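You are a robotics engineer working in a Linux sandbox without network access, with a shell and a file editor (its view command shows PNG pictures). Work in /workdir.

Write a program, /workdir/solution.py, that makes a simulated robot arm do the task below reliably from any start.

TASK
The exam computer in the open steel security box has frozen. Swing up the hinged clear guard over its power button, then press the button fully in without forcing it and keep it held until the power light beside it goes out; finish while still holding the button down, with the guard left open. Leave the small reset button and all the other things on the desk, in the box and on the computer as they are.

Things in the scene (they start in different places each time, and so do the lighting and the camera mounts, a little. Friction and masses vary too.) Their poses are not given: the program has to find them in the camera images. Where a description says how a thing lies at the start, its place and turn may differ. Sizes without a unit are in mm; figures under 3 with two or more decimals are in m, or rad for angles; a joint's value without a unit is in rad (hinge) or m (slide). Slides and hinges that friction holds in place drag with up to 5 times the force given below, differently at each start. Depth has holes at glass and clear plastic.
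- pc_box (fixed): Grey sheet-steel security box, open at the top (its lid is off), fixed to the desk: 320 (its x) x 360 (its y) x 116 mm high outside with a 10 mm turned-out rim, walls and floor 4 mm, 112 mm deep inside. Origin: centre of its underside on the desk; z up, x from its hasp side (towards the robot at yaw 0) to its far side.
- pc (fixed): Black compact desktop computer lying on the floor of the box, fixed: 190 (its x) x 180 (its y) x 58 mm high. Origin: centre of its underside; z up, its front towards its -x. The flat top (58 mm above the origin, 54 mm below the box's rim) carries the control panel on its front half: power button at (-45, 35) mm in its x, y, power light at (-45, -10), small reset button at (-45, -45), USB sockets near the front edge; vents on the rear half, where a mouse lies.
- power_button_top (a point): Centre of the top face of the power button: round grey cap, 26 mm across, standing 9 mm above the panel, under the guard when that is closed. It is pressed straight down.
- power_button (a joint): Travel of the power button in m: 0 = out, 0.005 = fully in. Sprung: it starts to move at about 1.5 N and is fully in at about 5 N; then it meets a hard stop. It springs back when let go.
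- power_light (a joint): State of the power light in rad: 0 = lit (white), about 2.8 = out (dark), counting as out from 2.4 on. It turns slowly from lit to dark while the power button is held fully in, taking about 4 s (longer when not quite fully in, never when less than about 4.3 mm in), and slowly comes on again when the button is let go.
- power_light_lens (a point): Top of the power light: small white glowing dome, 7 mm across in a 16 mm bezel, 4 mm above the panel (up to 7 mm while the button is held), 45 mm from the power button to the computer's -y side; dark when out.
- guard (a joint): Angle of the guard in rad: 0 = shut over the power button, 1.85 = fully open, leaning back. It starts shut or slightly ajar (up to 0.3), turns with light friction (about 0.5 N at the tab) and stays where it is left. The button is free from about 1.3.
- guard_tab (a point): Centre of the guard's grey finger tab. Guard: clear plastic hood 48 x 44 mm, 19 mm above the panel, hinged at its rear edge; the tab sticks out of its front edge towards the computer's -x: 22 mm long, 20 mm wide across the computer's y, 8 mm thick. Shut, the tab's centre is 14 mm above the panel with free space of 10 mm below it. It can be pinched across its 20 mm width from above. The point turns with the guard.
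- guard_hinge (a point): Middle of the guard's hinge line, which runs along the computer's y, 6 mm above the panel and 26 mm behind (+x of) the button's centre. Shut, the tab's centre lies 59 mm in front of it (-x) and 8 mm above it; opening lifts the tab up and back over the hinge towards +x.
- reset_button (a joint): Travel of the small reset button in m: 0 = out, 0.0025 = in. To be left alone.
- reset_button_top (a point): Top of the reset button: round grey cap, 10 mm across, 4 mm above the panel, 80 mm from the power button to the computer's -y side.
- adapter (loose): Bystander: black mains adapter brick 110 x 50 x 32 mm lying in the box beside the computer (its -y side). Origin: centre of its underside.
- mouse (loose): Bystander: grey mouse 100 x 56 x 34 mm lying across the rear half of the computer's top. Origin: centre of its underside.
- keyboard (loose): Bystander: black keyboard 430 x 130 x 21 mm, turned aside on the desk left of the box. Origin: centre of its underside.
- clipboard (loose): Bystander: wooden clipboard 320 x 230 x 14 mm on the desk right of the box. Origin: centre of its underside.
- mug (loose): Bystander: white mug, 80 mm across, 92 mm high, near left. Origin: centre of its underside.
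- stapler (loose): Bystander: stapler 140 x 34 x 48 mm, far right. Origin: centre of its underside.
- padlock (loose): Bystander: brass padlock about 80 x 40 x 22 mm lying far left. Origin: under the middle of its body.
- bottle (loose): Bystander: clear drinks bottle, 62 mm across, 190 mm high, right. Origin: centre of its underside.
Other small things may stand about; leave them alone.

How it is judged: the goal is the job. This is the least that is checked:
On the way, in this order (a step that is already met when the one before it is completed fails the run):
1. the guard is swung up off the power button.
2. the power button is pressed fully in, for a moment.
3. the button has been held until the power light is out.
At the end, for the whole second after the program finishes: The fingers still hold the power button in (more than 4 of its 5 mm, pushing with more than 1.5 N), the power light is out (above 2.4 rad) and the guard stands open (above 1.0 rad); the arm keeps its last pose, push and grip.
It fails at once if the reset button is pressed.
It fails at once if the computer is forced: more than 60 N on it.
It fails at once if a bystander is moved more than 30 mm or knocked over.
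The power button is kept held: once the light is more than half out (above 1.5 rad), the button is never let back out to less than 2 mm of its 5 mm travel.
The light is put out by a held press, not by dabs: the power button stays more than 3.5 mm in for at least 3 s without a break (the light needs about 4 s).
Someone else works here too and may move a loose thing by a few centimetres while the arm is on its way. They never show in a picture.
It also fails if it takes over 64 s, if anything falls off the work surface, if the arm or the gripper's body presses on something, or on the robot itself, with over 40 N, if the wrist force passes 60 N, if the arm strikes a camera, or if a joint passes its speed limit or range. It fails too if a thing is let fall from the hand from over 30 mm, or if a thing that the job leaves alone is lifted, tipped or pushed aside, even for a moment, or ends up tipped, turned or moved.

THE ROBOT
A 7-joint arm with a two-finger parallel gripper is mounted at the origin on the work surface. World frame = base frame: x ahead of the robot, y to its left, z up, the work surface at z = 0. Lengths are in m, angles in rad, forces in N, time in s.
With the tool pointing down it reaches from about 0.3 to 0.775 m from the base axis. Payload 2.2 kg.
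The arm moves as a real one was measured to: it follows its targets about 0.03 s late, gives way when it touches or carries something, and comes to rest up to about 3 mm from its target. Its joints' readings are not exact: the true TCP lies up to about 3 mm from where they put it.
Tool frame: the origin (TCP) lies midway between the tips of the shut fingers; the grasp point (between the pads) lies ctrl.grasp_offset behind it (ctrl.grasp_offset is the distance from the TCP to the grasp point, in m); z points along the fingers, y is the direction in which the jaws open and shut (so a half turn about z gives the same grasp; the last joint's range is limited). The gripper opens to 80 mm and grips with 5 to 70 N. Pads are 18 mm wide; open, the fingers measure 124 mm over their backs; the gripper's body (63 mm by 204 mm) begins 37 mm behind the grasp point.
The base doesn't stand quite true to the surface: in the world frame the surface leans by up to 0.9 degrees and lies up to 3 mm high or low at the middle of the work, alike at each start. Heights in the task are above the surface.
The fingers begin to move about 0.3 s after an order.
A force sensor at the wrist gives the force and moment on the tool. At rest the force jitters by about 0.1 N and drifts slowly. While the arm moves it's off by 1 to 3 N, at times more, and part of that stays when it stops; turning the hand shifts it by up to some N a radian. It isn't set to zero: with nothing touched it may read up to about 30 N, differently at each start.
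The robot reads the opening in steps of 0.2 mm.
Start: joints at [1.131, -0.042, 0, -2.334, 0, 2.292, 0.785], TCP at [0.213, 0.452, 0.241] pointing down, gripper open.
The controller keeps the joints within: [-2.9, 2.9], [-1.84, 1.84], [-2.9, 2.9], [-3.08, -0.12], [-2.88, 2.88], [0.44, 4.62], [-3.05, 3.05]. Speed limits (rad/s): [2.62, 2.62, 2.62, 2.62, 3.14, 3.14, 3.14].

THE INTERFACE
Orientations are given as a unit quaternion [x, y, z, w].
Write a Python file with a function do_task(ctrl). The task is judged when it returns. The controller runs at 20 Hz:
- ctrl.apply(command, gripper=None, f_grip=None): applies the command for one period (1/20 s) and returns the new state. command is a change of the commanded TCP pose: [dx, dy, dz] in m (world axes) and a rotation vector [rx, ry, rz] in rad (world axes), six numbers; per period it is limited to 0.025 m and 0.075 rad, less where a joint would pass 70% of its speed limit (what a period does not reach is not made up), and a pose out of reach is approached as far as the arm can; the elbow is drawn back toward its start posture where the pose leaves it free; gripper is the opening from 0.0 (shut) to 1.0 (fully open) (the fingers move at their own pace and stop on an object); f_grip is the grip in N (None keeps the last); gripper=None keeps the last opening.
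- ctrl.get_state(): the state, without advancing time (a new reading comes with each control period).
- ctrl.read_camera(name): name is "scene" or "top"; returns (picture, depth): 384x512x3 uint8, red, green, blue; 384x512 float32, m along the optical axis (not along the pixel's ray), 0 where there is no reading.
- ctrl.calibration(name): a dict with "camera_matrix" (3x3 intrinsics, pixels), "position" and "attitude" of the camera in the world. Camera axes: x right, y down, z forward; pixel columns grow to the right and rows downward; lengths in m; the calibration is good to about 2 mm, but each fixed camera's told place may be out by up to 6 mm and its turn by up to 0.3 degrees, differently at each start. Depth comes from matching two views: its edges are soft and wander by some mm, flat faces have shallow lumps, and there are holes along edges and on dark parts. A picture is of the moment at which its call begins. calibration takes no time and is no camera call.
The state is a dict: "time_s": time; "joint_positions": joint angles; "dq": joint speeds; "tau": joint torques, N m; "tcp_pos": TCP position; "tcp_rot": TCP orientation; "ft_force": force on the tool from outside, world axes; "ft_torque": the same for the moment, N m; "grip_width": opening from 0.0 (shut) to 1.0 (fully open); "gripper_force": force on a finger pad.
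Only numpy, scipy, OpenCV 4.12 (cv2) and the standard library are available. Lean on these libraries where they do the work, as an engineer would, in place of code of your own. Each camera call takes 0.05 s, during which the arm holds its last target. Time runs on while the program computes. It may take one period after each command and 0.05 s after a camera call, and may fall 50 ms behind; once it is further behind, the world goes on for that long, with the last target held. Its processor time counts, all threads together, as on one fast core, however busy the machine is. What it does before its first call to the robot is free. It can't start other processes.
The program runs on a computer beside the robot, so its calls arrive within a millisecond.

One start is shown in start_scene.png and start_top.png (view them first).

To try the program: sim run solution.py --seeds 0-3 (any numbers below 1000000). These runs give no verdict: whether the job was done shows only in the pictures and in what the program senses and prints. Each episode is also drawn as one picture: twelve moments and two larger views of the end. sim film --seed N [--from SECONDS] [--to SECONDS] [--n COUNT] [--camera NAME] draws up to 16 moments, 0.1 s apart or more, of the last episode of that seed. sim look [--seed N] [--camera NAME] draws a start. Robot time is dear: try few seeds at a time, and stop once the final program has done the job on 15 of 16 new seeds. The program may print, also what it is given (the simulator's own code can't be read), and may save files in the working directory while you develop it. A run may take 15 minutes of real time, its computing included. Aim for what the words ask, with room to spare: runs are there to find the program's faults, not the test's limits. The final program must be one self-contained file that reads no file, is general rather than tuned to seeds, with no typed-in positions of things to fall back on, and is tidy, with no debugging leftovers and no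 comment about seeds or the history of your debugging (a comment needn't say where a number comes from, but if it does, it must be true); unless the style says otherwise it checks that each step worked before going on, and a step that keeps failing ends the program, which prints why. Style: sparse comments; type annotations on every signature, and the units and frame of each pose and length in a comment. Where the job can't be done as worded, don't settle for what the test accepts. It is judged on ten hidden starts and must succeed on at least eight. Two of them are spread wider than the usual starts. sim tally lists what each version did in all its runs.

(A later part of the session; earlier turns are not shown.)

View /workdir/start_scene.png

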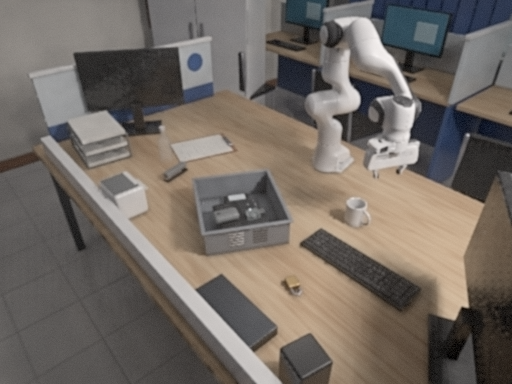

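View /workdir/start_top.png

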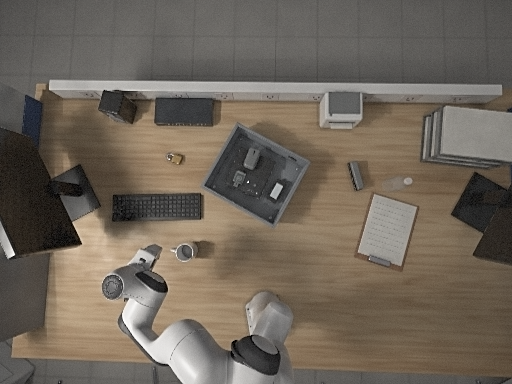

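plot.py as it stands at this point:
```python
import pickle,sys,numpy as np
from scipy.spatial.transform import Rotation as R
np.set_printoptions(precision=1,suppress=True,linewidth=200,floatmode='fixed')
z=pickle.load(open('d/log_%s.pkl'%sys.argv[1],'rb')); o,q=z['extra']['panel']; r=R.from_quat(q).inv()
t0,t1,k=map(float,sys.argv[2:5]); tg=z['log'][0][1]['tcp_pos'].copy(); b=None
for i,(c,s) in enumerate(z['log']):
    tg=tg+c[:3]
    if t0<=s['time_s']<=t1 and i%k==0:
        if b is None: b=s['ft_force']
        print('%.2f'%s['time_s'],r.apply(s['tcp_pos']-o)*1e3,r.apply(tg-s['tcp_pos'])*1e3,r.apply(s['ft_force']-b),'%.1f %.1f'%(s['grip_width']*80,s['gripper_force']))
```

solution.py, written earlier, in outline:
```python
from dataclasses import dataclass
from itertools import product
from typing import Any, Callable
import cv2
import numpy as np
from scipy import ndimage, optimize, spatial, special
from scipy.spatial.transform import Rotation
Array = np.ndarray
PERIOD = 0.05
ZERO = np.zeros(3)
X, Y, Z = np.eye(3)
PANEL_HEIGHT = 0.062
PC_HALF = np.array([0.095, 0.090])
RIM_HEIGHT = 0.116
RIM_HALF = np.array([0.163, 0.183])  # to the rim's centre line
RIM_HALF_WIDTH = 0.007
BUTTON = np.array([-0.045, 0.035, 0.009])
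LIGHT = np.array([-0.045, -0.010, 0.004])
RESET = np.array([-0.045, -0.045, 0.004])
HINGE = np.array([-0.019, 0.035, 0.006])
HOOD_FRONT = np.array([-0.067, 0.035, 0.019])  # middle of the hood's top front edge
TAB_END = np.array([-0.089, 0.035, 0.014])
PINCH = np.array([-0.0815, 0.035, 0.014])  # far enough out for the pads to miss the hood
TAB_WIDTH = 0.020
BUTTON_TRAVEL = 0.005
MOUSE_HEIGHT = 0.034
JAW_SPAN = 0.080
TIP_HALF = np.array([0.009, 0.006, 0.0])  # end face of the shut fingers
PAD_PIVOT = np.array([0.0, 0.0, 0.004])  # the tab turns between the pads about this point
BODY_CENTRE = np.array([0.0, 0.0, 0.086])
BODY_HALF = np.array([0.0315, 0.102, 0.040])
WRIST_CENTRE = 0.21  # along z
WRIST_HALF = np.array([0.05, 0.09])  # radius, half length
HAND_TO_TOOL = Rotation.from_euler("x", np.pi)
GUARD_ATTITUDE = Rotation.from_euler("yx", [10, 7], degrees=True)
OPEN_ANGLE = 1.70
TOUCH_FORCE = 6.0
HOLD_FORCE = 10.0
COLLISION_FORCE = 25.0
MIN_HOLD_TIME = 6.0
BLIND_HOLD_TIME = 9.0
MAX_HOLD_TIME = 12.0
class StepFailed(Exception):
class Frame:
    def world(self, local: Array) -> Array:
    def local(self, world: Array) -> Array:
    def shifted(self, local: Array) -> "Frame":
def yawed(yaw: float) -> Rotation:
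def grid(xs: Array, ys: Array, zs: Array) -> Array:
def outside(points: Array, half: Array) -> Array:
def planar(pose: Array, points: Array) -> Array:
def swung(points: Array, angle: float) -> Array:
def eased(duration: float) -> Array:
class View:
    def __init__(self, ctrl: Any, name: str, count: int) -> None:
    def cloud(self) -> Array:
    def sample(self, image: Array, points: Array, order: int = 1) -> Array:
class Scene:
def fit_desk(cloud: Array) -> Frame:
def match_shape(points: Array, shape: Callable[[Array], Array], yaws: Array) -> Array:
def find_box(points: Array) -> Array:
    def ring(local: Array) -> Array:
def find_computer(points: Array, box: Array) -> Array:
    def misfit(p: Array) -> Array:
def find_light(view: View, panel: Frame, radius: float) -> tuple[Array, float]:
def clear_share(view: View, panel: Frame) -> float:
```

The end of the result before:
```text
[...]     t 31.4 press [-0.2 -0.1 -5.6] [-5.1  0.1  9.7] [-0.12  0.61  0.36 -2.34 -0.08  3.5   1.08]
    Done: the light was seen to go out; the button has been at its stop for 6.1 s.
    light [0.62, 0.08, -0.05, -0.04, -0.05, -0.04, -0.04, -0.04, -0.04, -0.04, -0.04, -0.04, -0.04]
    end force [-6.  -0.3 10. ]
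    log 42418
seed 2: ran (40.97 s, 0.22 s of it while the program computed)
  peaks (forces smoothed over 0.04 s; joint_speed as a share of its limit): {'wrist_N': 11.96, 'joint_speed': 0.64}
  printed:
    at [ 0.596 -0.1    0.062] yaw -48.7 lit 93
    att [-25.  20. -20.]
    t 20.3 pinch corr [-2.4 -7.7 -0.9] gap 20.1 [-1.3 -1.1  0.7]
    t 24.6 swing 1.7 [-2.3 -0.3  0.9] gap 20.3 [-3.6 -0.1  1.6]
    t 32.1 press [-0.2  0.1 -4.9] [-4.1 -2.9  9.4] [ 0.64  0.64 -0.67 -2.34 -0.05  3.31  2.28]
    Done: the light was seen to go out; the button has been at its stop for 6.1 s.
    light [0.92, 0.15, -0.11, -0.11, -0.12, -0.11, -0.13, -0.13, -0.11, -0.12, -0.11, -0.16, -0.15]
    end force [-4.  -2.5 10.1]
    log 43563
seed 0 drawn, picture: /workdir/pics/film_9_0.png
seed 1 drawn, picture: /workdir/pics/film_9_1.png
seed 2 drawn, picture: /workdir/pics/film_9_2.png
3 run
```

```bash
cd /workdir; cat > pv.py <<'E'
import pickle,sys
from solution import *
rows=[]
for name in sys.argv[1:]:
    z=pickle.load(open('d/log_%s.pkl'%name,'rb')); o,q=z['extra']['seen']; P=Frame(o,Rotation.from_quat(q))
    def crop(n,ims,r,s):
        c=z['cal'][n]; p=c['camera_matrix']@Frame(c['position'],Rotation.from_quat(c['attitude'])).local(P.world(LIGHT)); u,v=(p[:2]/p[2]).round().astype(int)
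        m=np.mean(ims,0)[v-r:v+r,u-r:u+r,::-1]; return cv2.resize((255*(m/255)**.8).astype('uint8'),(s,s),interpolation=cv2.INTER_CUBIC)
    top=[p[2][0] for p in z['pics'] if p[1]=='top']; sc=[p[2][0] for p in z['pics'] if p[1]=='scene']
    rows.append(np.hstack([crop('top',top[:10],24,320),crop('top',top[10:12],24,320),crop('top',top[12:14],24,320),crop('top',top[-3:],24,320),crop('scene',sc[3:5],32,320),crop('scene',sc[-3:],32,320)]))
cv2.imwrite('v0.png',np.vstack(rows))
E
python3 pv.py 44158 42418 43563; python3 plot.py 44158 18 31.5 3; python3 - <<'E'
import pickle,numpy as np
np.set_printoptions(precision=2,suppress=True,linewidth=200)
for n in('44158','43563'):
  z=pickle.load(open('/workdir/d/log_%s.pkl'%n,'rb'))
  for c,s in z['log'][::4]:
    if 23.5<s['time_s']<29: print(round(s['time_s'],2),s['joint_positions'],np.abs(s['dq']).max())
E
```

View /workdir/v0.png

View /workdir/pics/film_9_0.png

```text
18.12 [-82.1  35.5   9.9] [-0.2  0.3 -0.4] [0.0 0.0 0.0] 20.1 15.0
18.27 [-82.1  35.5   9.9] [-0.2  0.2 -0.4] [-0.1  0.2 -0.0] 20.1 15.0
18.43 [-82.1  35.5   9.9] [-0.2  0.1 -0.4] [-0.0  0.4  0.1] 20.1 15.0
18.57 [-82.1  35.5   9.9] [-0.2  0.0 -0.3] [-0.1  0.4  0.2] 20.1 15.0
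18.73 [-82.1  35.5   9.9] [-0.1  0.0  0.7] [-0.1  0.6 -0.0] 20.1 15.0
18.88 [-82.0  35.5  10.2] [0.1 0.0 2.0] [ 0.2  0.8 -1.5] 20.1 15.0
19.02 [-81.7  35.4  12.1] [0.3 0.0 2.5] [ 0.8  0.3 -3.4] 20.1 15.0
19.18 [-81.3  35.4  14.5] [ 0.6 -0.1  3.1] [ 0.2  0.9 -2.9] 20.1 15.0
19.32 [-80.4  35.4  18.1] [ 0.8 -0.1  2.9] [ 0.2  0.2 -3.4] 20.1 15.0
19.48 [-79.3  35.4  21.7] [ 1.1 -0.2  3.1] [-0.4  0.2 -3.6] 20.1 15.1
19.62 [-77.9  35.4  25.6] [ 1.6 -0.3  3.4] [-0.3  1.0 -3.5] 20.3 15.1
19.77 [-76.0  35.4  29.8] [ 2.0 -0.3  3.5] [-1.1  0.5 -3.3] 20.3 14.5
19.93 [-73.5  35.4  34.3] [ 2.3 -0.4  3.4] [-1.8  0.3 -2.5] 20.3 14.5
20.07 [-70.5  35.4  38.7] [ 2.7 -0.5  3.4] [-1.7  1.0 -3.2] 20.3 14.5
20.23 [-67.0  35.3  43.1] [ 3.0 -0.6  3.2] [-3.3  0.8 -2.3] 20.5 14.5
20.38 [-63.0  35.3  47.2] [ 3.3 -0.7  3.0] [-2.8  0.5 -1.6] 20.5 14.6
20.52 [-58.4  35.3  51.3] [ 3.4 -0.7  2.4] [-2.0  0.4 -3.0] 20.5 14.5
20.68 [-53.6  35.3  54.8] [ 3.8 -0.8  1.7] [-1.9  1.3 -2.7] 20.5 14.5
20.82 [-48.6  35.3  57.7] [ 4.1 -0.8  1.3] [-3.8  0.9 -0.9] 20.5 14.6
20.98 [-43.2  35.3  60.3] [ 3.9 -0.8  0.7] [-2.6  0.5 -0.4] 20.5 14.4
21.12 [-37.8  35.3  62.3] [ 3.8 -0.8  0.3] [-2.9  1.4  0.9] 20.5 14.5
21.27 [-32.6  35.3  63.8] [ 3.6 -0.9  0.0] [-2.7  1.6  1.5] 20.3 14.6
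21.43 [-27.6  35.3  64.8] [ 3.5 -0.9 -0.1] [-2.5  1.6  1.5] 20.3 14.7
21.57 [-22.9  35.2  65.4] [ 3.3 -0.9 -0.3] [-2.8  1.8  1.3] 20.3 14.7
21.73 [-18.5  35.2  65.6] [ 3.0 -0.9 -0.6] [-2.4  1.1  2.2] 20.3 14.8
21.88 [-14.7  35.2  65.6] [ 2.8 -0.9 -0.6] [-2.3  0.8  2.1] 20.3 14.8
22.02 [-11.5  35.2  65.4] [ 2.6 -0.9 -0.5] [-2.6  1.4  2.1] 20.3 14.8
22.18 [-9.0 35.1 65.2] [ 2.4 -0.9 -0.5] [-2.3  1.2  1.6] 20.3 14.8
22.32 [-7.1 35.1 64.9] [ 2.2 -0.9 -0.5] [-2.1  1.6  2.2] 20.3 14.8
22.48 [-6.0 35.1 64.8] [ 2.1 -0.9 -0.5] [-1.9  1.4  1.8] 20.3 14.8
22.62 [-5.6 35.1 64.7] [ 1.9 -0.9 -0.4] [-1.9  1.3  1.7] 20.3 14.8
22.77 [-5.6 35.1 64.7] [ 1.9 -0.9 -0.4] [-1.9  1.4  1.6] 20.3 14.8
22.93 [-5.3 35.1 64.6] [ 1.6 -0.9 -0.4] [-1.3  1.9  1.3] 20.5 9.9
23.07 [-5.3 35.1 64.6] [ 1.6 -0.9 -0.4] [-1.3  1.7  1.4] 20.5 9.9
23.23 [-4.3 35.1 65.0] [ 0.6 -0.9 -0.7] [0.1 2.2 0.6] 31.2 0.0
23.38 [-4.3 35.1 64.8] [ 0.6 -0.9  0.0] [0.2 2.1 0.5] 39.6 0.0
23.52 [-3.0 35.1 67.6] [-0.7 -1.0  4.4] [ 0.8  2.5 -1.3] 40.0 0.0
23.68 [-2.9 35.2 80.2] [-0.8 -1.0  2.8] [-1.8  2.0  0.3] 40.0 0.0
23.82 [-3.4 35.3 91.3] [-0.3 -1.1  0.7] [1.6 1.6 1.2] 40.0 0.0
23.98 [-3.5 35.3 94.5] [-0.3 -1.1 -0.2] [0.8 1.6 0.3] 40.0 0.0
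24.12 [-2.8 34.8 94.2] [-2.0 -0.6  0.1] [1.4 2.1 0.0] 40.0 0.0
24.27 [-3.8 34.3 94.2] [-3.8 -0.0  0.0] [1.5 1.5 1.0] 37.8 0.0
24.43 [-8.2 33.9 95.2] [-3.5  0.5 -1.0] [0.7 1.0 1.7] 24.4 0.0
24.57 [-12.9  33.9  95.1] [-3.7  0.7 -0.9] [1.5 1.3 1.1] 9.5 0.0
24.73 [-18.6  34.1  95.1] [-3.3  0.6 -0.8] [-1.3  1.8  1.0] 0.6 0.0
24.88 [-24.6  34.5  95.0] [-2.6  0.5 -0.8] [0.2 2.2 1.3] 0.4 0.0
25.02 [-30.7  34.7  95.1] [-1.2  0.4 -0.9] [ 0.6  0.5 -0.2] 0.4 0.0
25.18 [-35.5  36.6  95.6] [-0.2 -1.4 -1.3] [-0.5  1.4  0.8] 0.4 0.0
25.32 [-34.3  34.4  96.0] [-3.6  0.8 -1.8] [0.1 1.0 1.3] 0.4 0.0
25.48 [-33.8  34.6  95.8] [-4.7  0.7 -1.5] [0.6 1.6 0.4] 0.4 0.0
25.62 [-34.4  35.2  94.6] [-4.0  0.1 -2.8] [0.3 0.7 1.5] 0.4 0.0
25.77 [-36.7  35.6  88.5] [-1.8 -0.3 -3.3] [-0.2  2.0  1.9] 0.4 0.0
25.93 [-34.9  34.1  79.1] [-3.5  1.2 -3.4] [0.6 1.1 1.0] 0.4 0.0
26.07 [-35.2  34.9  67.7] [-3.2  0.3 -3.3] [0.1 0.7 1.9] 0.4 0.0
26.23 [-35.5  35.5  56.3] [-3.0 -0.2 -3.8] [-0.4  1.0  1.2] 0.4 0.0
26.38 [-35.2  35.1  44.5] [-3.2  0.2 -3.3] [ 0.7 -0.4  1.4] 0.4 0.0
26.52 [-35.1  35.2  34.5] [-3.3  0.1 -2.9] [0.5 2.1 0.5] 0.4 0.0
26.68 [-35.0  35.2  27.3] [-3.4  0.0 -2.2] [0.1 2.0 0.8] 0.4 0.0
26.82 [-34.1  35.1  24.1] [-4.3  0.2 -1.5] [-0.1  0.8  0.7] 0.4 0.0
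26.98 [-35.9  35.4  23.8] [-5.6 -0.0 -2.2] [0.1 1.0 1.3] 0.4 0.0
27.12 [-38.6  35.5  23.1] [-3.9 -0.3 -2.1] [0.4 1.3 0.7] 0.4 0.0
27.27 [-37.8  35.1  22.9] [-4.7  0.1 -2.2] [1.0 1.3 0.7] 0.4 0.0
27.43 [-38.0  35.3  22.7] [-4.5 -0.1 -2.0] [0.7 1.5 0.8] 0.4 0.0
27.57 [-38.0  35.3  22.9] [-4.5 -0.1 -2.2] [0.7 1.5 1.0] 0.4 0.0
27.73 [-38.0  35.2  22.6] [-4.6  0.0 -2.5] [0.5 1.5 0.8] 0.4 0.0
27.88 [-38.3  35.3  21.4] [-4.4 -0.0 -2.2] [0.3 1.1 1.0] 0.4 0.0
28.02 [-38.3  35.3  20.6] [-4.5 -0.1 -2.3] [0.5 1.4 1.2] 0.4 0.0
28.18 [-38.4  35.3  19.7] [-4.5 -0.0 -2.3] [0.4 1.4 1.0] 0.4 0.0
28.32 [-38.4  35.3  18.8] [-4.5 -0.1 -2.3] [0.3 1.4 1.2] 0.4 0.0
28.48 [-38.4  35.4  17.9] [-4.5 -0.1 -2.3] [0.2 1.0 1.0] 0.4 0.0
28.62 [-38.5  35.3  17.0] [-4.5 -0.1 -2.3] [0.7 1.3 0.8] 0.4 0.0
28.77 [-38.5  35.3  16.1] [-4.5 -0.1 -2.3] [0.4 1.6 1.1] 0.4 0.0
28.93 [-38.5  35.4  15.2] [-4.5 -0.1 -2.3] [0.6 1.4 1.2] 0.4 0.0
29.07 [-38.4  35.4  14.6] [-4.6 -0.1 -2.6] [0.2 1.2 2.5] 0.4 0.7
29.23 [-38.4  35.3  14.0] [-4.6 -0.1 -2.9] [-0.4  0.8  2.9] 0.4 0.9
29.38 [-38.4  35.3  13.1] [-4.6 -0.1 -2.9] [-0.6  1.2  3.5] 0.4 1.2
29.52 [-38.4  35.3  12.4] [-4.7 -0.1 -3.1] [-0.7  1.7  3.6] 0.4 1.4
29.68 [-38.4  35.3  11.7] [-4.7 -0.1 -3.3] [-0.9  1.3  4.1] 0.4 1.7
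29.82 [-38.3  35.3  10.9] [-4.7 -0.0 -3.4] [-0.8  1.8  5.0] 0.4 1.9
29.98 [-38.3  35.3  10.2] [-4.7 -0.0 -3.6] [-1.0  1.9  5.3] 0.4 2.2
30.12 [-38.3  35.3   9.4] [-4.7 -0.0 -3.7] [-1.7  1.5  7.1] 0.4 2.9
30.27 [-38.3  35.3   9.3] [-4.7 -0.0 -4.5] [-2.3  1.5  8.9] 0.4 3.8
30.62 [-38.3  35.3   9.2] [-4.8 -0.0 -4.8] [-3.1  1.5 10.0] 0.4 4.5
30.77 [-38.3  35.3   9.2] [-4.8 -0.0 -4.9] [-2.9  1.7 10.6] 0.4 4.7
30.93 [-38.3  35.3   9.2] [-4.8 -0.0 -4.9] [-3.1  1.4 10.9] 0.4 4.8
31.18 [-38.3  35.3   9.2] [-4.8 -0.0 -4.9] [-3.1  1.7 10.9] 0.4 4.8
31.32 [-38.3  35.3   9.2] [-4.8 -0.0 -5.0] [-3.1  1.4 11.0] 0.4 4.9
23.68 [ 0.11  0.25  0.04 -2.22  0.15  2.3   0.76] 0.2023943983139352
23.88 [ 0.11  0.23  0.04 -2.21  0.15  2.27  0.76] 0.0759918417164046
24.07 [ 0.11  0.23  0.04 -2.21  0.15  2.27  0.77] 0.09004588229006169
24.27 [ 0.11  0.2   0.04 -2.26  0.17  2.35  0.79] 0.6423153030037961
24.48 [ 0.11  0.14  0.05 -2.37  0.23  2.51  0.82] 0.9501383934212448
24.68 [ 0.12  0.09  0.06 -2.5   0.31  2.72  0.85] 1.126094529865965
24.88 [ 0.13  0.05  0.1  -2.61  0.46  2.95  0.85] 1.12372526788848
25.07 [ 0.14  0.05  0.18 -2.66  0.8   3.14  0.67] 2.2734319085684787
25.27 [ 0.07  0.08  0.32 -2.61  1.24  3.21  0.31] 2.1733144718289905
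25.48 [ 0.03  0.11  0.37 -2.53  1.59  3.23 -0.02] 0.4374232939666263
25.68 [ 0.06  0.11  0.35 -2.53  1.64  3.23 -0.07] 0.8406027681905723
25.88 [ 0.15  0.15  0.25 -2.46  1.88  3.23 -0.32] 1.359442207086513
26.07 [ 0.32  0.2   0.05 -2.41  2.09  3.2  -0.53] 0.9846507672615348
26.27 [ 0.48  0.24 -0.12 -2.39  2.2   3.16 -0.63] 0.7482187223467232
26.48 [ 0.6   0.29 -0.25 -2.38  2.25  3.11 -0.67] 0.5281722087796756
26.68 [ 0.69  0.32 -0.34 -2.38  2.27  3.07 -0.67] 0.36711981597390836
26.88 [ 0.75  0.34 -0.4  -2.38  2.27  3.05 -0.65] 0.2884467690156035
27.07 [ 0.81  0.34 -0.46 -2.4   2.27  3.04 -0.63] 0.26288246661469433
27.27 [ 0.85  0.35 -0.5  -2.4   2.26  3.02 -0.61] 0.18630851544667085
27.48 [ 0.89  0.35 -0.53 -2.41  2.24  3.01 -0.58] 0.17210295252961363
27.68 [ 0.92  0.36 -0.56 -2.41  2.23  3.   -0.56] 0.14676212754829976
27.88 [ 0.95  0.37 -0.59 -2.41  2.22  2.99 -0.55] 0.13517439119354174
28.07 [ 0.97  0.38 -0.61 -2.42  2.22  2.98 -0.54] 0.1170717441948675
28.27 [ 1.    0.39 -0.63 -2.42  2.22  2.97 -0.53] 0.1035530759360813
28.48 [ 1.02  0.4  -0.65 -2.42  2.21  2.96 -0.52] 0.09254174923493978
28.68 [ 1.03  0.41 -0.67 -2.42  2.21  2.95 -0.51] 0.08247909494413502
28.88 [ 1.05  0.41 -0.68 -2.42  2.21  2.94 -0.5 ] 0.07328146259344541
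23.67 [-0.25  0.47  0.1  -1.95  0.21  2.34  1.32] 0.07761247399064371
23.87 [-0.25  0.47  0.1  -1.93  0.2   2.33  1.32] 0.06311673690389305
24.07 [-0.25  0.48  0.1  -1.92  0.2   2.33  1.32] 0.04322520756553422
24.27 [-0.26  0.49  0.1  -1.91  0.2   2.33  1.32] 0.020882010386610122
24.47 [-0.26  0.49  0.1  -1.91  0.2   2.33  1.32] 0.002414872459300969
24.67 [-0.26  0.49  0.1  -1.91  0.2   2.33  1.32] 0.014533302469245354
24.87 [-0.26  0.49  0.1  -1.91  0.2   2.33  1.32] 0.002398294676525756
25.07 [-0.26  0.49  0.1  -1.91  0.2   2.33  1.32] 0.016837379113302478
25.27 [-0.26  0.49  0.1  -1.91  0.2   2.33  1.32] 0.0193913035110396
25.47 [-0.26  0.47  0.1  -1.9   0.2   2.31  1.32] 0.1753012960069567
25.67 [-0.26  0.45  0.1  -1.9   0.2   2.28  1.32] 0.09643747761645956
25.87 [-0.26  0.44  0.1  -1.9   0.19  2.27  1.32] 0.03241161489981747
26.07 [-0.25  0.42  0.1  -1.94  0.19  2.34  1.36] 0.6399651566395577
26.27 [-0.21  0.37  0.08 -2.05  0.16  2.5   1.47] 0.9727831838416604
26.47 [-0.13  0.32  0.02 -2.17  0.07  2.71  1.65] 1.188047282824591
26.67 [ 0.04  0.3  -0.13 -2.27 -0.14  2.9   1.96] 1.8431973060514293
26.87 [ 0.32  0.31 -0.43 -2.33 -0.44  3.02  2.35] 1.8683248536055994
27.07 [ 0.59  0.36 -0.71 -2.34 -0.62  3.07  2.63] 0.9629466802448966
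27.27 [ 0.67  0.38 -0.78 -2.35 -0.64  3.09  2.68] 0.031052272366775394
27.47 [ 0.66  0.38 -0.78 -2.35 -0.64  3.1   2.68] 0.13653346096105454
27.67 [ 0.66  0.43 -0.78 -2.35 -0.62  3.14  2.68] 0.22423755329191597
27.87 [ 0.66  0.47 -0.78 -2.35 -0.59  3.17  2.68] 0.263998175814914
28.07 [ 0.66  0.53 -0.77 -2.34 -0.56  3.21  2.67] 0.24777870589211784
28.27 [ 0.66  0.57 -0.76 -2.33 -0.52  3.24  2.66] 0.20756096262645177
28.47 [ 0.65  0.6  -0.75 -2.33 -0.48  3.26  2.63] 0.19386765459004843
28.67 [ 0.65  0.61 -0.75 -2.33 -0.44  3.27  2.61] 0.16524248255870103
28.87 [ 0.65  0.61 -0.74 -2.33 -0.41  3.27  2.58] 0.16309606005791535
```

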